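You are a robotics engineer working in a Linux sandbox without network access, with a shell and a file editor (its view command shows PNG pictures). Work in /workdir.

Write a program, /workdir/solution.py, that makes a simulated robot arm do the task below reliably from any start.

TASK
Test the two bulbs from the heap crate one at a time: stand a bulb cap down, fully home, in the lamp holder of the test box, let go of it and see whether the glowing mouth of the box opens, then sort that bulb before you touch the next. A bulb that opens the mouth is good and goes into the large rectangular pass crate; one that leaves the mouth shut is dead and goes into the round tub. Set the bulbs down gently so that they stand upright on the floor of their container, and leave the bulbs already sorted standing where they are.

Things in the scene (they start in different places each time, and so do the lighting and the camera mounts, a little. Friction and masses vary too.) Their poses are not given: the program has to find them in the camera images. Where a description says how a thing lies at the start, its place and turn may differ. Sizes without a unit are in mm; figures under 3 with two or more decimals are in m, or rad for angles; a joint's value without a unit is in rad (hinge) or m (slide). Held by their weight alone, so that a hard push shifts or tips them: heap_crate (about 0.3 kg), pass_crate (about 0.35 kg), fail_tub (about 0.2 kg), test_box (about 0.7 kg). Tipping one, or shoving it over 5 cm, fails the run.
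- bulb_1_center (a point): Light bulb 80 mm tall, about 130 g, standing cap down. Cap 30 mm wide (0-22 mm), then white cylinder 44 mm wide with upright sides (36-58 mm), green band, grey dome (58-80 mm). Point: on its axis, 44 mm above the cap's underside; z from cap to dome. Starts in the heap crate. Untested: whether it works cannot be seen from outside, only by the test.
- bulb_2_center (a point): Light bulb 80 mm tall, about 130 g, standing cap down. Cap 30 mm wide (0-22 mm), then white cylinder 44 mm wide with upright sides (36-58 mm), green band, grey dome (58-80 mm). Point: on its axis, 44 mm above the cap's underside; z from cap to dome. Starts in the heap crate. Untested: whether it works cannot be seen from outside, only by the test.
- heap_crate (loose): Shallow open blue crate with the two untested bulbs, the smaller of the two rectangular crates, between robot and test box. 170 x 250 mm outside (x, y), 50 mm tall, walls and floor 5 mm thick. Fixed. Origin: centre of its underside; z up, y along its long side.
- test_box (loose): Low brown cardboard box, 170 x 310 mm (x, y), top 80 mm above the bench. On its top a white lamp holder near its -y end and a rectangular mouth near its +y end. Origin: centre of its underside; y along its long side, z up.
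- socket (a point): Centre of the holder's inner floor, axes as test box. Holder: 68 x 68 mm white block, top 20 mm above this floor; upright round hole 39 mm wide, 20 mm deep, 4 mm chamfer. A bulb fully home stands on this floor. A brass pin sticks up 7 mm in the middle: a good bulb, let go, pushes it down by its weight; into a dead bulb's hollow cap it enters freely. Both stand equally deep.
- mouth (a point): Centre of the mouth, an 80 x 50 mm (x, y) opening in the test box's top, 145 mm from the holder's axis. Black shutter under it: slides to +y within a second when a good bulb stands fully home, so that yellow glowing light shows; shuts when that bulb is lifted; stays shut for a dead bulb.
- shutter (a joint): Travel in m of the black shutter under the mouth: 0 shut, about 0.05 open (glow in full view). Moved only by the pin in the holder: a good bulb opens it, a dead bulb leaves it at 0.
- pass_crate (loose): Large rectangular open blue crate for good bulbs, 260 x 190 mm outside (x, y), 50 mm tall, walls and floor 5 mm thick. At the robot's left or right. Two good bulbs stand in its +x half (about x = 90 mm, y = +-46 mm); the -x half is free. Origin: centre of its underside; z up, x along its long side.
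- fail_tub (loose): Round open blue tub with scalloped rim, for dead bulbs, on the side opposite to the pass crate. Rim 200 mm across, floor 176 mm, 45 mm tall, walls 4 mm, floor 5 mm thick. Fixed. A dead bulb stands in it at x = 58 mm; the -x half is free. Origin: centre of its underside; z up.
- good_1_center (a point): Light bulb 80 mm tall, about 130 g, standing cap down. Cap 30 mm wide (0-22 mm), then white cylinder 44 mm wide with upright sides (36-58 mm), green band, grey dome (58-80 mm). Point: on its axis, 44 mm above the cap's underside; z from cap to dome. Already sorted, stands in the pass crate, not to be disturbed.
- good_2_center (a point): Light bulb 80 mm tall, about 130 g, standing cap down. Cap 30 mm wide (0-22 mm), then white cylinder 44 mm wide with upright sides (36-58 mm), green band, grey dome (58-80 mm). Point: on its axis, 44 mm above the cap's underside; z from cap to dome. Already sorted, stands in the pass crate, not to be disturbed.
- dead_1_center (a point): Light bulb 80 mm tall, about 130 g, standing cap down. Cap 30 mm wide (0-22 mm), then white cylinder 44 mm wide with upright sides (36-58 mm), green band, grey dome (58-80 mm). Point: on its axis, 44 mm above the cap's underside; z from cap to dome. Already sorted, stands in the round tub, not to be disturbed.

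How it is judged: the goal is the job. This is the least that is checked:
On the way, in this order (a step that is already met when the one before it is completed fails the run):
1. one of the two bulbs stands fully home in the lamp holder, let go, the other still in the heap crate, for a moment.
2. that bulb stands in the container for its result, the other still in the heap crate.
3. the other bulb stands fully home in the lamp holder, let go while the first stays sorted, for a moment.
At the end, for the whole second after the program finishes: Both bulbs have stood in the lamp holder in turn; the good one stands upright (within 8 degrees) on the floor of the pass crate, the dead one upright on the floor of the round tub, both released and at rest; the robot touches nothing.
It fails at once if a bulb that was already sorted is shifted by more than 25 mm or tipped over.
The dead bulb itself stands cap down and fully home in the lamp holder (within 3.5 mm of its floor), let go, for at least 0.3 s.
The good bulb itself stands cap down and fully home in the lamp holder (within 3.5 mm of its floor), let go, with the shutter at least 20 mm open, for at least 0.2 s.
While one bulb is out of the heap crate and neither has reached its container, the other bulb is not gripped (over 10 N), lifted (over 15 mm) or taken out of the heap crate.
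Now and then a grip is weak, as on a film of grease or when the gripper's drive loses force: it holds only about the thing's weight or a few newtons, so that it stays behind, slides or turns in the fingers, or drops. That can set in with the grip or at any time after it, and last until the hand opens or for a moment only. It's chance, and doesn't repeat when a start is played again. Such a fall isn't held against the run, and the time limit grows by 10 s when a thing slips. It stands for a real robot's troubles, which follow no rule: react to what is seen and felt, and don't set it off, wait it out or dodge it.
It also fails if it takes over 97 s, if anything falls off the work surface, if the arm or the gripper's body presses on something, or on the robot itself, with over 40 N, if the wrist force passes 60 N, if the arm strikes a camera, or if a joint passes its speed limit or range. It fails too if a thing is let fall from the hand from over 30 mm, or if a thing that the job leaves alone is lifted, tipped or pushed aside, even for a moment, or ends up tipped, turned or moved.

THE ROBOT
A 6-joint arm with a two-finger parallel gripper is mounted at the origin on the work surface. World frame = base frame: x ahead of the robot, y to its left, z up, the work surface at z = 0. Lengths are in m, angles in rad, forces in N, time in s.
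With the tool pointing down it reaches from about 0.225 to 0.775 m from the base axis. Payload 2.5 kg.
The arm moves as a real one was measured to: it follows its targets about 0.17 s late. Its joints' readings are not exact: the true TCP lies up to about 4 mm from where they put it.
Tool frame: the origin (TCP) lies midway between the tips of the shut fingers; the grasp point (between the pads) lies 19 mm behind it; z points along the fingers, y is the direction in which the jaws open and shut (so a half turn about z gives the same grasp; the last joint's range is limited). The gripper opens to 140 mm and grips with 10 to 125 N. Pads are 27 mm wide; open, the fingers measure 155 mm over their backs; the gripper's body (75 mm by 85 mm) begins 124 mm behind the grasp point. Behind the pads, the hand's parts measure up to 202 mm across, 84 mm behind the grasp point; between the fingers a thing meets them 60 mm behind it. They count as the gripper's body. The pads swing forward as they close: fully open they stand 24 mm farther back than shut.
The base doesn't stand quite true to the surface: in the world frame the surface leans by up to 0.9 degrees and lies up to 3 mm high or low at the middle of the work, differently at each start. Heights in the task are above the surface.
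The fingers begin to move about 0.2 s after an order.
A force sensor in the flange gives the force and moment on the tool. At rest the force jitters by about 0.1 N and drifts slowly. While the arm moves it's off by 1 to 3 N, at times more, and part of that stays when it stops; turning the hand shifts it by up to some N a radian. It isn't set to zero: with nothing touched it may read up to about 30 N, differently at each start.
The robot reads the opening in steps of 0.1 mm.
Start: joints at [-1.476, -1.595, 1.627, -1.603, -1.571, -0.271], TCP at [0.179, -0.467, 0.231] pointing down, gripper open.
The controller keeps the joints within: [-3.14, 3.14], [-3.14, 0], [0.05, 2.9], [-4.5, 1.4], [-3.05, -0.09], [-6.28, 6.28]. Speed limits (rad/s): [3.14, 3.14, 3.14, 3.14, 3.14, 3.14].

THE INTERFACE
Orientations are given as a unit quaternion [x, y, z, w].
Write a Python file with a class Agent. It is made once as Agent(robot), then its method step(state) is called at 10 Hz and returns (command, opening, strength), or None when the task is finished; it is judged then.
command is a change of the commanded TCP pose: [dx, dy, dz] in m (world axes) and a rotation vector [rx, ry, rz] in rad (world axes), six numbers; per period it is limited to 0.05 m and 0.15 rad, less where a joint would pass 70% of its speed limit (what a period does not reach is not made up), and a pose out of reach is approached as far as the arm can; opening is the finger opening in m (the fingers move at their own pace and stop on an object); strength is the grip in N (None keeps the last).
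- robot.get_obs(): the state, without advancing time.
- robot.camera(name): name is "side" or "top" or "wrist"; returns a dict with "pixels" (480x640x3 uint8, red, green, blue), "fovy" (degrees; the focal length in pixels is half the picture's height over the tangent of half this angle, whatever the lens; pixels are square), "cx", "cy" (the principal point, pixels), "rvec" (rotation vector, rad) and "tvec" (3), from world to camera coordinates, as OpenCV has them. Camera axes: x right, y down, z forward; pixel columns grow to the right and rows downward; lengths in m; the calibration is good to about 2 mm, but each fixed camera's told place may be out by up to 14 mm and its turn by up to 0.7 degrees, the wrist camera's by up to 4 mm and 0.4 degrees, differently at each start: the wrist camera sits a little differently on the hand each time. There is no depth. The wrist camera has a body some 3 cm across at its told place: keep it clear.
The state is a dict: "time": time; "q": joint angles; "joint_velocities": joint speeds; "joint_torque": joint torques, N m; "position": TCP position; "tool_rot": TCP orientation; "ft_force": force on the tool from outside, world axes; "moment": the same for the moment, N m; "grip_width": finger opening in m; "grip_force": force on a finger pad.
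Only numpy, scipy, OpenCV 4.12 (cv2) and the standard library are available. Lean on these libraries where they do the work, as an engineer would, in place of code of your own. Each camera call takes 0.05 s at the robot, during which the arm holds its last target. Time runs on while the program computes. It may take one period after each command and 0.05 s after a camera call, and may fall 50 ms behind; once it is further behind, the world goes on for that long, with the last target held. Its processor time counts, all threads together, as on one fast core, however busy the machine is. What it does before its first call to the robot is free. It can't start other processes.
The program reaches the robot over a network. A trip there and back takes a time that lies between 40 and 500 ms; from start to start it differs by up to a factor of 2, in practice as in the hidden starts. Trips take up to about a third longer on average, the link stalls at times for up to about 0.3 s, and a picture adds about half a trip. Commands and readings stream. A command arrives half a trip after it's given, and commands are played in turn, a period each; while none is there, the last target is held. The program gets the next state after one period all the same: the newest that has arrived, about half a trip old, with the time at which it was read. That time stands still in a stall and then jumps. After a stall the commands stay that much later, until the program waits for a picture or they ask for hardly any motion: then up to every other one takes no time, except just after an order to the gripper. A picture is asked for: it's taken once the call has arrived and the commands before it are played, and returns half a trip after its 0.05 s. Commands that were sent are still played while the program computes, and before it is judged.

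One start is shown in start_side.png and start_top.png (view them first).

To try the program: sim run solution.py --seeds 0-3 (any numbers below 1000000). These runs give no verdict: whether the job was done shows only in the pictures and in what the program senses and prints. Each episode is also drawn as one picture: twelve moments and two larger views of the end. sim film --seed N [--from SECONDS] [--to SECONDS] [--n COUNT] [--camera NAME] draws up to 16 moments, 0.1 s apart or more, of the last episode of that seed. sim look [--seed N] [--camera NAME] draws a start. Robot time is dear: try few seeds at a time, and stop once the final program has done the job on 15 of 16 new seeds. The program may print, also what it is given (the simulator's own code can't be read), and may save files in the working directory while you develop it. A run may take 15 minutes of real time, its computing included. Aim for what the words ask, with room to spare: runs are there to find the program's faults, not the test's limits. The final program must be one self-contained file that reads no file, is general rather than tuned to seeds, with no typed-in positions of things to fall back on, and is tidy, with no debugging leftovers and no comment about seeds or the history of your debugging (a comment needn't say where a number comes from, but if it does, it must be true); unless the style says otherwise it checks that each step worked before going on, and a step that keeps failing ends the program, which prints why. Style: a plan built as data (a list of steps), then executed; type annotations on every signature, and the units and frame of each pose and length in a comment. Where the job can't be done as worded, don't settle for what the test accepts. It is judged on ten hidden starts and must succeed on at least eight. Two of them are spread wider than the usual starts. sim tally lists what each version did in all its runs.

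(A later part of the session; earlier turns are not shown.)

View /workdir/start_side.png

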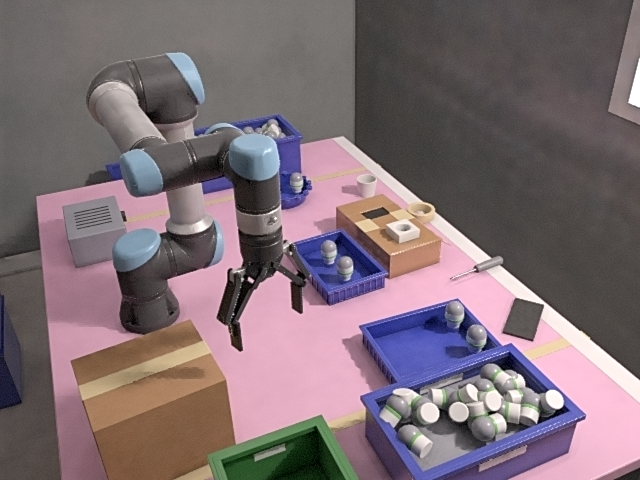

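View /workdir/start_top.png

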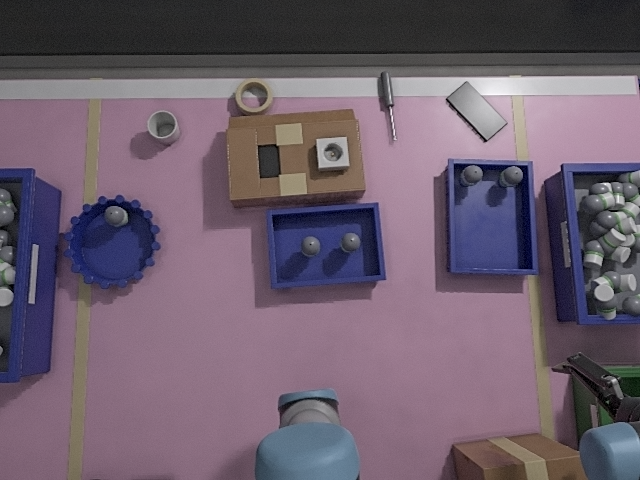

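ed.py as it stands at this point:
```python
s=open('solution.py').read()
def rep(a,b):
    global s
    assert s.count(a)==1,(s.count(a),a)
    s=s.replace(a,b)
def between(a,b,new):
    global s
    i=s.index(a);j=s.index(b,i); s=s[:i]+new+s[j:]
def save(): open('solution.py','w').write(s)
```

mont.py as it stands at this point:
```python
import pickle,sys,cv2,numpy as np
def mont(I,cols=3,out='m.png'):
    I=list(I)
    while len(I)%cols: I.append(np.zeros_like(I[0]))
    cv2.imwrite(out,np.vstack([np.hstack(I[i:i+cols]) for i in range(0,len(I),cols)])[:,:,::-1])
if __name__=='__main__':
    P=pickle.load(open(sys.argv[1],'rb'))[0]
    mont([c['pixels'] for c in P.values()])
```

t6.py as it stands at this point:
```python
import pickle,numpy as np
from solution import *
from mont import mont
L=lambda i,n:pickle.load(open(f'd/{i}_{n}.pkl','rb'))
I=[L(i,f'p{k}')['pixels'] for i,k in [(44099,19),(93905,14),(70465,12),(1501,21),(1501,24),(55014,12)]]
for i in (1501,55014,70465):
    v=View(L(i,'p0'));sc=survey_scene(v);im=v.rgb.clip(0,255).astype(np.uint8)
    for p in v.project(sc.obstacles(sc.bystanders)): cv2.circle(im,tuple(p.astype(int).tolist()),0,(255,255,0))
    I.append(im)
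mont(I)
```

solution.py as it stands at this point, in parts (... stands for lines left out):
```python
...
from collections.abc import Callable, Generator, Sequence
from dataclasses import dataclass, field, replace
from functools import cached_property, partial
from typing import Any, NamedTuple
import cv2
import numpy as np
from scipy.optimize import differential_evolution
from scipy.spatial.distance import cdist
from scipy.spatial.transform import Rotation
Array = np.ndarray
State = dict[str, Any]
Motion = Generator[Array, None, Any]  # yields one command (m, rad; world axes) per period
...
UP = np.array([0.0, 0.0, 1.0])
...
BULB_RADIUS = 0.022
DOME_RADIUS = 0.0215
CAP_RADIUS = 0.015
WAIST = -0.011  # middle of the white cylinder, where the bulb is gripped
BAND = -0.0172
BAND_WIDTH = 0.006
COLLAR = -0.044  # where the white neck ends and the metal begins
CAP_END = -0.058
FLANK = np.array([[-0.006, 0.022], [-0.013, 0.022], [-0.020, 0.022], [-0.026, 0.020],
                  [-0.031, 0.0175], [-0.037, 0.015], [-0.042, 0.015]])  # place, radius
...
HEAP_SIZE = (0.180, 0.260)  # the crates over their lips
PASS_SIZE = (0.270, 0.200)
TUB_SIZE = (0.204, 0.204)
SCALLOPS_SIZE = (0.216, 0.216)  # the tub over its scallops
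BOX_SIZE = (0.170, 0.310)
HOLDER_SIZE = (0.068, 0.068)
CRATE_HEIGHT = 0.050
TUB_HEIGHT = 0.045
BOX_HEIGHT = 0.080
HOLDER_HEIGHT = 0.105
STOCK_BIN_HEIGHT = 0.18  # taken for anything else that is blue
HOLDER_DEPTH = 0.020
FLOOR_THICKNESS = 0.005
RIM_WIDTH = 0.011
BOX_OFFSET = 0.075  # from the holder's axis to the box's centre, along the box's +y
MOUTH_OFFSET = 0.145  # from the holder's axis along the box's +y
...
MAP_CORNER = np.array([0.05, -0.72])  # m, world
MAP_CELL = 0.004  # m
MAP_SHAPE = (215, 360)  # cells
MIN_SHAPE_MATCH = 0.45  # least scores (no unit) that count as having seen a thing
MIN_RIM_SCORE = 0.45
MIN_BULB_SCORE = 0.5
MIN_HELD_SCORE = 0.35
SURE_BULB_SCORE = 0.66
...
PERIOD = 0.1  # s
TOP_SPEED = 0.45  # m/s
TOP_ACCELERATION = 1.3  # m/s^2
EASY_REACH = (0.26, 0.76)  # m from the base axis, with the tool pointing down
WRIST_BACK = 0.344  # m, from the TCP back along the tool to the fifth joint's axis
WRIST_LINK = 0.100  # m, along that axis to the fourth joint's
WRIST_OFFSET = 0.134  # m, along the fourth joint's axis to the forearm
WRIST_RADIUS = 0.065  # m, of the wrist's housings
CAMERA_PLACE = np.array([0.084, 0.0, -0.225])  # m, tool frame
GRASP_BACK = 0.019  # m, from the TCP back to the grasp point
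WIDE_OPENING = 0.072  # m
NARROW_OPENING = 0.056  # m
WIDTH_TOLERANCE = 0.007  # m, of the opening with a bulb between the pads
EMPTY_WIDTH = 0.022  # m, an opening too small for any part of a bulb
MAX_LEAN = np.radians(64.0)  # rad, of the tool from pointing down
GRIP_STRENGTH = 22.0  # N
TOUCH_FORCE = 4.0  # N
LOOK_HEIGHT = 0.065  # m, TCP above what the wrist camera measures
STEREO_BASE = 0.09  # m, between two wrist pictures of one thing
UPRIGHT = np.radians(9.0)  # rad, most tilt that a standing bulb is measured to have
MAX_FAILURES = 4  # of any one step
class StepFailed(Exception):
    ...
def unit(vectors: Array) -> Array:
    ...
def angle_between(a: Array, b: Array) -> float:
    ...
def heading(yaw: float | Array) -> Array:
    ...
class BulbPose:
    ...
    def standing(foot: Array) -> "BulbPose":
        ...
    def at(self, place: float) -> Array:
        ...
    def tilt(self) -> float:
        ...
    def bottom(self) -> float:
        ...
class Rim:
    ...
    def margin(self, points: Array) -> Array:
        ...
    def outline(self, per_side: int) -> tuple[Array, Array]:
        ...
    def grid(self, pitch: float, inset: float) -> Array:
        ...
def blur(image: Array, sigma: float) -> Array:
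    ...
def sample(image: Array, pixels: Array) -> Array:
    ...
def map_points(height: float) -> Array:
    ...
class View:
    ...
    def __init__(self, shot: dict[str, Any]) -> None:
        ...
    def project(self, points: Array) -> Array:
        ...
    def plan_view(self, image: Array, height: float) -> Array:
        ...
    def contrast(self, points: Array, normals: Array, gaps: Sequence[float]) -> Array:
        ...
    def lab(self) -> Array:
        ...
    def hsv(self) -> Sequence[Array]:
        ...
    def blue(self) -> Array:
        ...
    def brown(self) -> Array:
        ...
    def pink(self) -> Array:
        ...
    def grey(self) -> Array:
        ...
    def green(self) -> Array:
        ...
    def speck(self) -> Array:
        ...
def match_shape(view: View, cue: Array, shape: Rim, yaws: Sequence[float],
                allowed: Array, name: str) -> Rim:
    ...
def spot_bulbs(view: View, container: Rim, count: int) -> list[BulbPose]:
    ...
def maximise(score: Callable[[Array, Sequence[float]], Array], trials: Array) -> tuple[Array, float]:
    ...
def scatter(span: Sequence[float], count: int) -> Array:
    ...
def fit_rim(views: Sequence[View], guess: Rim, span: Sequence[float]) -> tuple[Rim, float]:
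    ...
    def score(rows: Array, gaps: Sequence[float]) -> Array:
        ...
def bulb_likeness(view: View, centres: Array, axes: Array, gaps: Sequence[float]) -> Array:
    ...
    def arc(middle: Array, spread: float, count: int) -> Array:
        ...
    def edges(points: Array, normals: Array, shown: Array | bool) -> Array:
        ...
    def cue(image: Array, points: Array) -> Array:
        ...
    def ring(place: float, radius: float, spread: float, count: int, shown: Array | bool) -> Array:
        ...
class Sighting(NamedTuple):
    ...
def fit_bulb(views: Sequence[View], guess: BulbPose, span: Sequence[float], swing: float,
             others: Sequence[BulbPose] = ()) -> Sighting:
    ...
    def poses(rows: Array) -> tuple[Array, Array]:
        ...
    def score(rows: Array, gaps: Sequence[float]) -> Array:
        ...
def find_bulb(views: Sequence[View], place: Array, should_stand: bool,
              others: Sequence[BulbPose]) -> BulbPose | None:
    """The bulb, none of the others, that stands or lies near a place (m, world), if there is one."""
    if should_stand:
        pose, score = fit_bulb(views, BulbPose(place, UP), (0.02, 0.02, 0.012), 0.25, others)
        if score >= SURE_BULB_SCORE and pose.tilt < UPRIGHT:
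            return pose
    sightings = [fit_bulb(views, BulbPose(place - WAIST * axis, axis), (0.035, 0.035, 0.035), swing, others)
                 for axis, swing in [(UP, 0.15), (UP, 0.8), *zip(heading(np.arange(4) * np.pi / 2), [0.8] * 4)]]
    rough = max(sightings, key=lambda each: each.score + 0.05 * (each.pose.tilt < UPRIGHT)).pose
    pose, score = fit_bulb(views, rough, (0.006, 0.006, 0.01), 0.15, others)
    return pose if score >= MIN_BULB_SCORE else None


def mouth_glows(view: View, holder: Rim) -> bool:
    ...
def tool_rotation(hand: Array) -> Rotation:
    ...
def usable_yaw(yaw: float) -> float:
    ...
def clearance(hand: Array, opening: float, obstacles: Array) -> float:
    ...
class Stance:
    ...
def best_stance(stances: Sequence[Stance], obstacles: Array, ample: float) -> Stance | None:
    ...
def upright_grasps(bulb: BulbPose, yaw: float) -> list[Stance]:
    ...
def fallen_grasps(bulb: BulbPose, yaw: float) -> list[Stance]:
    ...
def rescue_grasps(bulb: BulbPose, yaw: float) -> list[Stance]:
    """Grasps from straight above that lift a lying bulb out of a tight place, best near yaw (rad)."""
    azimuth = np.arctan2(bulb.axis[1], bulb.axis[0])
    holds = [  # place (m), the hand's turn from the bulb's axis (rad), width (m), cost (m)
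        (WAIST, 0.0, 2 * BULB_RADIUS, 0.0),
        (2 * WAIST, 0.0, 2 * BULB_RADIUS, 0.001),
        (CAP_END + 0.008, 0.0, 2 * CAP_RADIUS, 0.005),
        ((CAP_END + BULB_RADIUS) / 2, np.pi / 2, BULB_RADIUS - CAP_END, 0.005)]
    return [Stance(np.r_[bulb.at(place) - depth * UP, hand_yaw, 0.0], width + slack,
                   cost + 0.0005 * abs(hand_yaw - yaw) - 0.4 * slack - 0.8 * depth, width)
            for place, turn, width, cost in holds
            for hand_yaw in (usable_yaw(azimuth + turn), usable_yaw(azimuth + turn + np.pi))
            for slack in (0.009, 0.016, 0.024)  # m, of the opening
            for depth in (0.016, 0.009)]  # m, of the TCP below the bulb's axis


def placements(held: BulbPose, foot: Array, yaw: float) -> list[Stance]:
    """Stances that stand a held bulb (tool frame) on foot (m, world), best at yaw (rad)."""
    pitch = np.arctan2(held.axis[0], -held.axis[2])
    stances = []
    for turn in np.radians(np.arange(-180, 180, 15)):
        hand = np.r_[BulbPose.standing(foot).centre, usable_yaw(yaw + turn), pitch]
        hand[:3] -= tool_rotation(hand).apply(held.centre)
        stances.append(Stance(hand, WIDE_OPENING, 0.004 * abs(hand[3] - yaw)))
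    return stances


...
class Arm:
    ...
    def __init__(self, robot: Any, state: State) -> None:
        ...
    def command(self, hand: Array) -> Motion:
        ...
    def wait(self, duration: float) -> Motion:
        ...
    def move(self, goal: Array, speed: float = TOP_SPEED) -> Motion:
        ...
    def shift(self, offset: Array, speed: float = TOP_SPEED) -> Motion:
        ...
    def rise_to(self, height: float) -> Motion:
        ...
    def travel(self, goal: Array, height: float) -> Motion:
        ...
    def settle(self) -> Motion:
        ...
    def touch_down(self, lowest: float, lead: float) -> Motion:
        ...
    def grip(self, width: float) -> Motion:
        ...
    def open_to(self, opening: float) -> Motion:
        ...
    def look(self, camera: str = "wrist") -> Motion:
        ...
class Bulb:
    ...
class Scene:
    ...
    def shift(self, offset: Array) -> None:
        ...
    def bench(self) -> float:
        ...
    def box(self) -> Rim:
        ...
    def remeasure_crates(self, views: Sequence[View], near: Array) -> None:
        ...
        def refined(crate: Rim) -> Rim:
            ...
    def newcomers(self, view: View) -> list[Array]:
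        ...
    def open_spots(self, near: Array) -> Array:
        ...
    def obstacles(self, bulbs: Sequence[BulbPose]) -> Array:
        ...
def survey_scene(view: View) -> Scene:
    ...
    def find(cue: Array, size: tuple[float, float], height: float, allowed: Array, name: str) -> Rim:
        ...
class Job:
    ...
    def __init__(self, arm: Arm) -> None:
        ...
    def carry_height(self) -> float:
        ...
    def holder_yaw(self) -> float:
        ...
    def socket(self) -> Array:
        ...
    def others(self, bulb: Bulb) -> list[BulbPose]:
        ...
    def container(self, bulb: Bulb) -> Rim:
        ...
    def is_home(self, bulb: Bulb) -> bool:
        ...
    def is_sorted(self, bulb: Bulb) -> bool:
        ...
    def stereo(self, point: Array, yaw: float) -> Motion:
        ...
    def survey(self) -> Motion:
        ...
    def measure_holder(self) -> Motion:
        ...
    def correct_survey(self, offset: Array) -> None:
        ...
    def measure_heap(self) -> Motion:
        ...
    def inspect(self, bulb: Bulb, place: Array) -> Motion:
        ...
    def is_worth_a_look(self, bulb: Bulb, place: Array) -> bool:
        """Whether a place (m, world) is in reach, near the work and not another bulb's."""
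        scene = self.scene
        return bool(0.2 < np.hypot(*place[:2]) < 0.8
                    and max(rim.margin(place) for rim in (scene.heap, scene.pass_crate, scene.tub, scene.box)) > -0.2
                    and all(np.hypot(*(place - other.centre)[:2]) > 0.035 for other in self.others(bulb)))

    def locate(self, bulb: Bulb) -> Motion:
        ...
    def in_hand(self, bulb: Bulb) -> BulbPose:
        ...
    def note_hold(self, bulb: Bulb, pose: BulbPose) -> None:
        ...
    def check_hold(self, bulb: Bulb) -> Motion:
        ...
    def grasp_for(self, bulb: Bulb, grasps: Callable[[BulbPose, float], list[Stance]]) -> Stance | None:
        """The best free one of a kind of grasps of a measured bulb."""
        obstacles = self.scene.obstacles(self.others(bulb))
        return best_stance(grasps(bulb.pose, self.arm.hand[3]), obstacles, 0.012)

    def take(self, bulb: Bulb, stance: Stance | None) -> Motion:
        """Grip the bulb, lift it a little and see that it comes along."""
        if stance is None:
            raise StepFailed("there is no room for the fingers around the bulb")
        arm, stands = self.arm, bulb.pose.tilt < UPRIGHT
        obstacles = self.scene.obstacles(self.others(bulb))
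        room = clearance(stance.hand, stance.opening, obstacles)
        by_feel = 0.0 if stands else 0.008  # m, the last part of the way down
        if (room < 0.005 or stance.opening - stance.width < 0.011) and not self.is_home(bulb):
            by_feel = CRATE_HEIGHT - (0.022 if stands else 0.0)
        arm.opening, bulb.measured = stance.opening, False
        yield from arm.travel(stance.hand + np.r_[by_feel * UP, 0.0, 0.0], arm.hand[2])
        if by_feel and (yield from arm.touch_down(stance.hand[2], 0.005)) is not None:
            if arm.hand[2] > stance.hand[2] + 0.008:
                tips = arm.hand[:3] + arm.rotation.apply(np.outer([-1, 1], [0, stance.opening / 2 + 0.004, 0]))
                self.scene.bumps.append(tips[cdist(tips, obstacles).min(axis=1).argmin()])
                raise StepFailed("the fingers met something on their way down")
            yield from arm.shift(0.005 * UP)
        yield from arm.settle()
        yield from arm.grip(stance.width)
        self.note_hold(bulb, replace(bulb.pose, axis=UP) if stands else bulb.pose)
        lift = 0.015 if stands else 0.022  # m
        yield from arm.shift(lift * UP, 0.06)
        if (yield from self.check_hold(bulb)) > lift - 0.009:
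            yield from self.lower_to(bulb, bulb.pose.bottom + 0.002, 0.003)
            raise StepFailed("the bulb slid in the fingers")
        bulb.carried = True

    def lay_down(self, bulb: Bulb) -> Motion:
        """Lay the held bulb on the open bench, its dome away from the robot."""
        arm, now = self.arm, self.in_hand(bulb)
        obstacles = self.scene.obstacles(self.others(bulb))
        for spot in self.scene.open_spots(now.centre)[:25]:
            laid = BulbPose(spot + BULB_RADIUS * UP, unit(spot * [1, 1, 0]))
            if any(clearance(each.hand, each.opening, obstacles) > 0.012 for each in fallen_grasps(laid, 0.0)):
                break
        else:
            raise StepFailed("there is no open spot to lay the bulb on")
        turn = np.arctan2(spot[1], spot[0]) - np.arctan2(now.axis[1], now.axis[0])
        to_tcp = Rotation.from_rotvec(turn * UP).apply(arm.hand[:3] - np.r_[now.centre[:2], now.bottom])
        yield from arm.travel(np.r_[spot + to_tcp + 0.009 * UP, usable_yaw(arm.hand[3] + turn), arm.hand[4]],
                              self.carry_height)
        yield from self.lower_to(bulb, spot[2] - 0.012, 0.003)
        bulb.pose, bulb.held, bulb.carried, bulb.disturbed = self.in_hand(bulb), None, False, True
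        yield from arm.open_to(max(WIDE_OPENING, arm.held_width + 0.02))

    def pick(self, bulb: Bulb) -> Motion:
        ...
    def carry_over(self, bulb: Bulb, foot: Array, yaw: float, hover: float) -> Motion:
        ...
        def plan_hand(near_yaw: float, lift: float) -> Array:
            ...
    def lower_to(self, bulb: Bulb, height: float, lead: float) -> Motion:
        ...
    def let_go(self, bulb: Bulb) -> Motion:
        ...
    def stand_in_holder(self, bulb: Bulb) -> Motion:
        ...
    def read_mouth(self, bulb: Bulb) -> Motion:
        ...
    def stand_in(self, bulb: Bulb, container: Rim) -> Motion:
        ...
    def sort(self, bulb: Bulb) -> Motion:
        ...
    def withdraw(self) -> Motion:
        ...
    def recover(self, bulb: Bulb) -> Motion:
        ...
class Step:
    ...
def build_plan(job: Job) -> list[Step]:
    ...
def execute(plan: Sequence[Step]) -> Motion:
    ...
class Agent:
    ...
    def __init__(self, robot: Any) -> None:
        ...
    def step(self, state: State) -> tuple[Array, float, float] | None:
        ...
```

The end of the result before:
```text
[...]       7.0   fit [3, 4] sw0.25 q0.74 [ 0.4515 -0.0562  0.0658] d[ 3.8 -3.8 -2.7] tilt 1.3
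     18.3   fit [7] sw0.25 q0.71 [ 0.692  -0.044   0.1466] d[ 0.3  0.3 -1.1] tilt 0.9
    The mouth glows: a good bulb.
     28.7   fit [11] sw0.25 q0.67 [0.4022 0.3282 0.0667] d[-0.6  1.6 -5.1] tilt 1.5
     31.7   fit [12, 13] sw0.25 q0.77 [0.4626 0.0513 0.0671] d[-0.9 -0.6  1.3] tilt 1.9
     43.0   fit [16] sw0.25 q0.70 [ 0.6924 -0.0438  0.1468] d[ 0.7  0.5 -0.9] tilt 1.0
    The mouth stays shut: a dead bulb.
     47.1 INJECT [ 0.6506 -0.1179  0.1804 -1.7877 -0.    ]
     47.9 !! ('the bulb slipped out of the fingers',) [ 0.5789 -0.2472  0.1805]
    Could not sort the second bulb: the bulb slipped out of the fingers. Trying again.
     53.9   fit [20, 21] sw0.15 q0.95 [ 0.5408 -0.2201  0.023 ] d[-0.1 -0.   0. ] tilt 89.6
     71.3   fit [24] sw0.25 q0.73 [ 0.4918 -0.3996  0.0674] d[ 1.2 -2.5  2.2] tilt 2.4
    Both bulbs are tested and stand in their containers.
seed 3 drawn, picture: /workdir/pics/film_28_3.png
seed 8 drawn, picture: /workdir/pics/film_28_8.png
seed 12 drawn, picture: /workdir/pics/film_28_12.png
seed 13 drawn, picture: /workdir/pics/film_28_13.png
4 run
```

```bash
cd /workdir; python3 - <<'E'
from ed import *
between("    return [Stance(np.r_[bulb.at(place) - depth","def placements(",'''    side = heading(azimuth + np.pi / 2)
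    return [Stance(np.r_[bulb.at(place) + shift * side - depth * UP, hand_yaw, 0.0], width + slack,
                   cost + 0.0005 * abs(hand_yaw - yaw) + abs(shift) - 0.4 * slack - 0.8 * depth, width)
            for place, turn, width, cost in holds
            for hand_yaw in (usable_yaw(azimuth + turn), usable_yaw(azimuth + turn + np.pi))
            for slack in (0.010, 0.022)  # m, of the opening
            for shift in np.array([-1, 0, 1]) * (0.007 if turn else 0.003)  # m, across the bulb
            for depth in (0.016, 0.009)]  # m, of the TCP below the bulb's axis


''')
rep('''        scene = self.scene
        return bool(0.2 < np.hypot(*place[:2]) < 0.8
                    and max(rim.margin(place) for rim in (scene.heap, scene.pass_crate, scene.tub, scene.box)) > -0.2
''','''        furniture = (self.scene.heap, self.scene.pass_crate, self.scene.tub, self.scene.box)
        return bool(0.2 < np.hypot(*place[:2]) < 0.8 and any(rim.margin(place) > -0.2 for rim in furniture)
''')
rep('''                tips = arm.hand[:3] + arm.rotation.apply(np.outer([-1, 1], [0, stance.opening / 2 + 0.004, 0]))
''','''                to_tip = arm.rotation.apply([0.0, stance.opening / 2 + 0.004, 0.0])
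                tips = arm.hand[:3] + np.array([to_tip, -to_tip])
''')
rep("if any(clearance(each.hand, each.opening, obstacles) > 0.012 for each in fallen_grasps(laid, 0.0)):","if any(clearance(grasp.hand, grasp.opening, obstacles) > 0.012\n                   for grasp in fallen_grasps(laid, 0.0)):")
rep('''    sightings = [fit_bulb(views, BulbPose(place - WAIST * axis, axis), (0.035, 0.035, 0.035), swing, others)
                 for axis, swing in [(UP, 0.15), (UP, 0.8), *zip(heading(np.arange(4) * np.pi / 2), [0.8] * 4)]]
''','''    starts = [(UP, 0.15)] + [(axis, 0.8) for axis in (UP, *heading(np.arange(4) * np.pi / 2))]
    sightings = [fit_bulb(views, BulbPose(place - WAIST * axis, axis), (0.035, 0.035, 0.035), swing, others)
                 for axis, swing in starts]
''')
rep("The best free one of a kind of grasps of a measured bulb.","The best unobstructed grasp of a measured bulb, among those that grasps offers.")
save()
E
for s in $(seq 100 139); do sim look --seed $s --camera top; done | awk '{print $2}' > looks.txt
cat > t7.py <<'E'
import pickle,numpy as np,solution as S
from solution import *
from mont import mont
L=lambda i,n:pickle.load(open(f'd/{i}_{n}.pkl','rb'))
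c=L(1501,'p0');I=[];sc_=[]
mm=cv2.minMaxLoc;cur=[]
def m2(*a): r=mm(*a);cur.append(r[1]);return r
cv2.minMaxLoc=m2;ms=S.match_shape
def ms2(*a): cur.clear();r=ms(*a);sc_[-1].append(max(cur));return r
S.match_shape=ms2
for f in open('looks.txt').read().split():
    sc_.append([]);im=cv2.imread(f)[...,::-1].copy();v=View({**c,'pixels':im});sc=survey_scene(v)
    for p in v.project(np.vstack([r.centre+r.outline(12)[0] for r in(sc.heap,sc.pass_crate,sc.tub,sc.holder,sc.box)]+[sc.stock_bins])): cv2.circle(im,tuple(p.astype(int).tolist()),1,(255,255,0))
    for b in sc.bystanders+spot_bulbs(v,sc.heap,2): cv2.circle(im,tuple(v.project(b.centre).astype(int).tolist()),4,(255,0,0),-1)
    I.append(cv2.resize(im[60:380],(400,200),interpolation=cv2.INTER_AREA))
print(np.min(sc_,0).round(2));mont(I,5)
sc=survey_scene(View(L(44099,'p0')));h=fit_rim([View(L(44099,'p1')),View(L(44099,'p2'))],sc.holder,(.035,.035,.016,.12))[0];sc.shift(h.centre-sc.holder.centre+[.0053,-.0004,-.0078]);sc.holder=h
p=BulbPose(*L(44099,'fits')[-1][3]);print(p,best_stance(rescue_grasps(p,0),sc.obstacles([]),.012))
E
python3 t7.py
```

View /workdir/m.png

```text
Traceback (most recent call last):
  File "/workdir/t7.py", line 12, in <module>
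    sc_.append([]);im=cv2.imread(f)[...,::-1].copy();v=View({**c,'pixels':im});sc=survey_scene(v)
                                                                                  ~~~~~~~~~~~~^^^
  File "/workdir/solution.py", line 793, in survey_scene
    spot_bulbs(view, pass_crate, 2) + spot_bulbs(view, tub, 1),
    ~~~~~~~~~~^^^^^^^^^^^^^^^^^^^^^
  File "/workdir/solution.py", line 295, in spot_bulbs
    found = match_shape(view, 1 - view.blue, dome, [0.0], allowed, "bulbs")
  File "/workdir/t7.py", line 9, in ms2
    def ms2(*a): cur.clear();r=ms(*a);sc_[-1].append(max(cur));return r
                               ~~^^^^
  File "/workdir/solution.py", line 284, in match_shape
    raise StepFailed(f"the top camera does not show the {name}")
solution.StepFailed: the top camera does not show the bulbs
```

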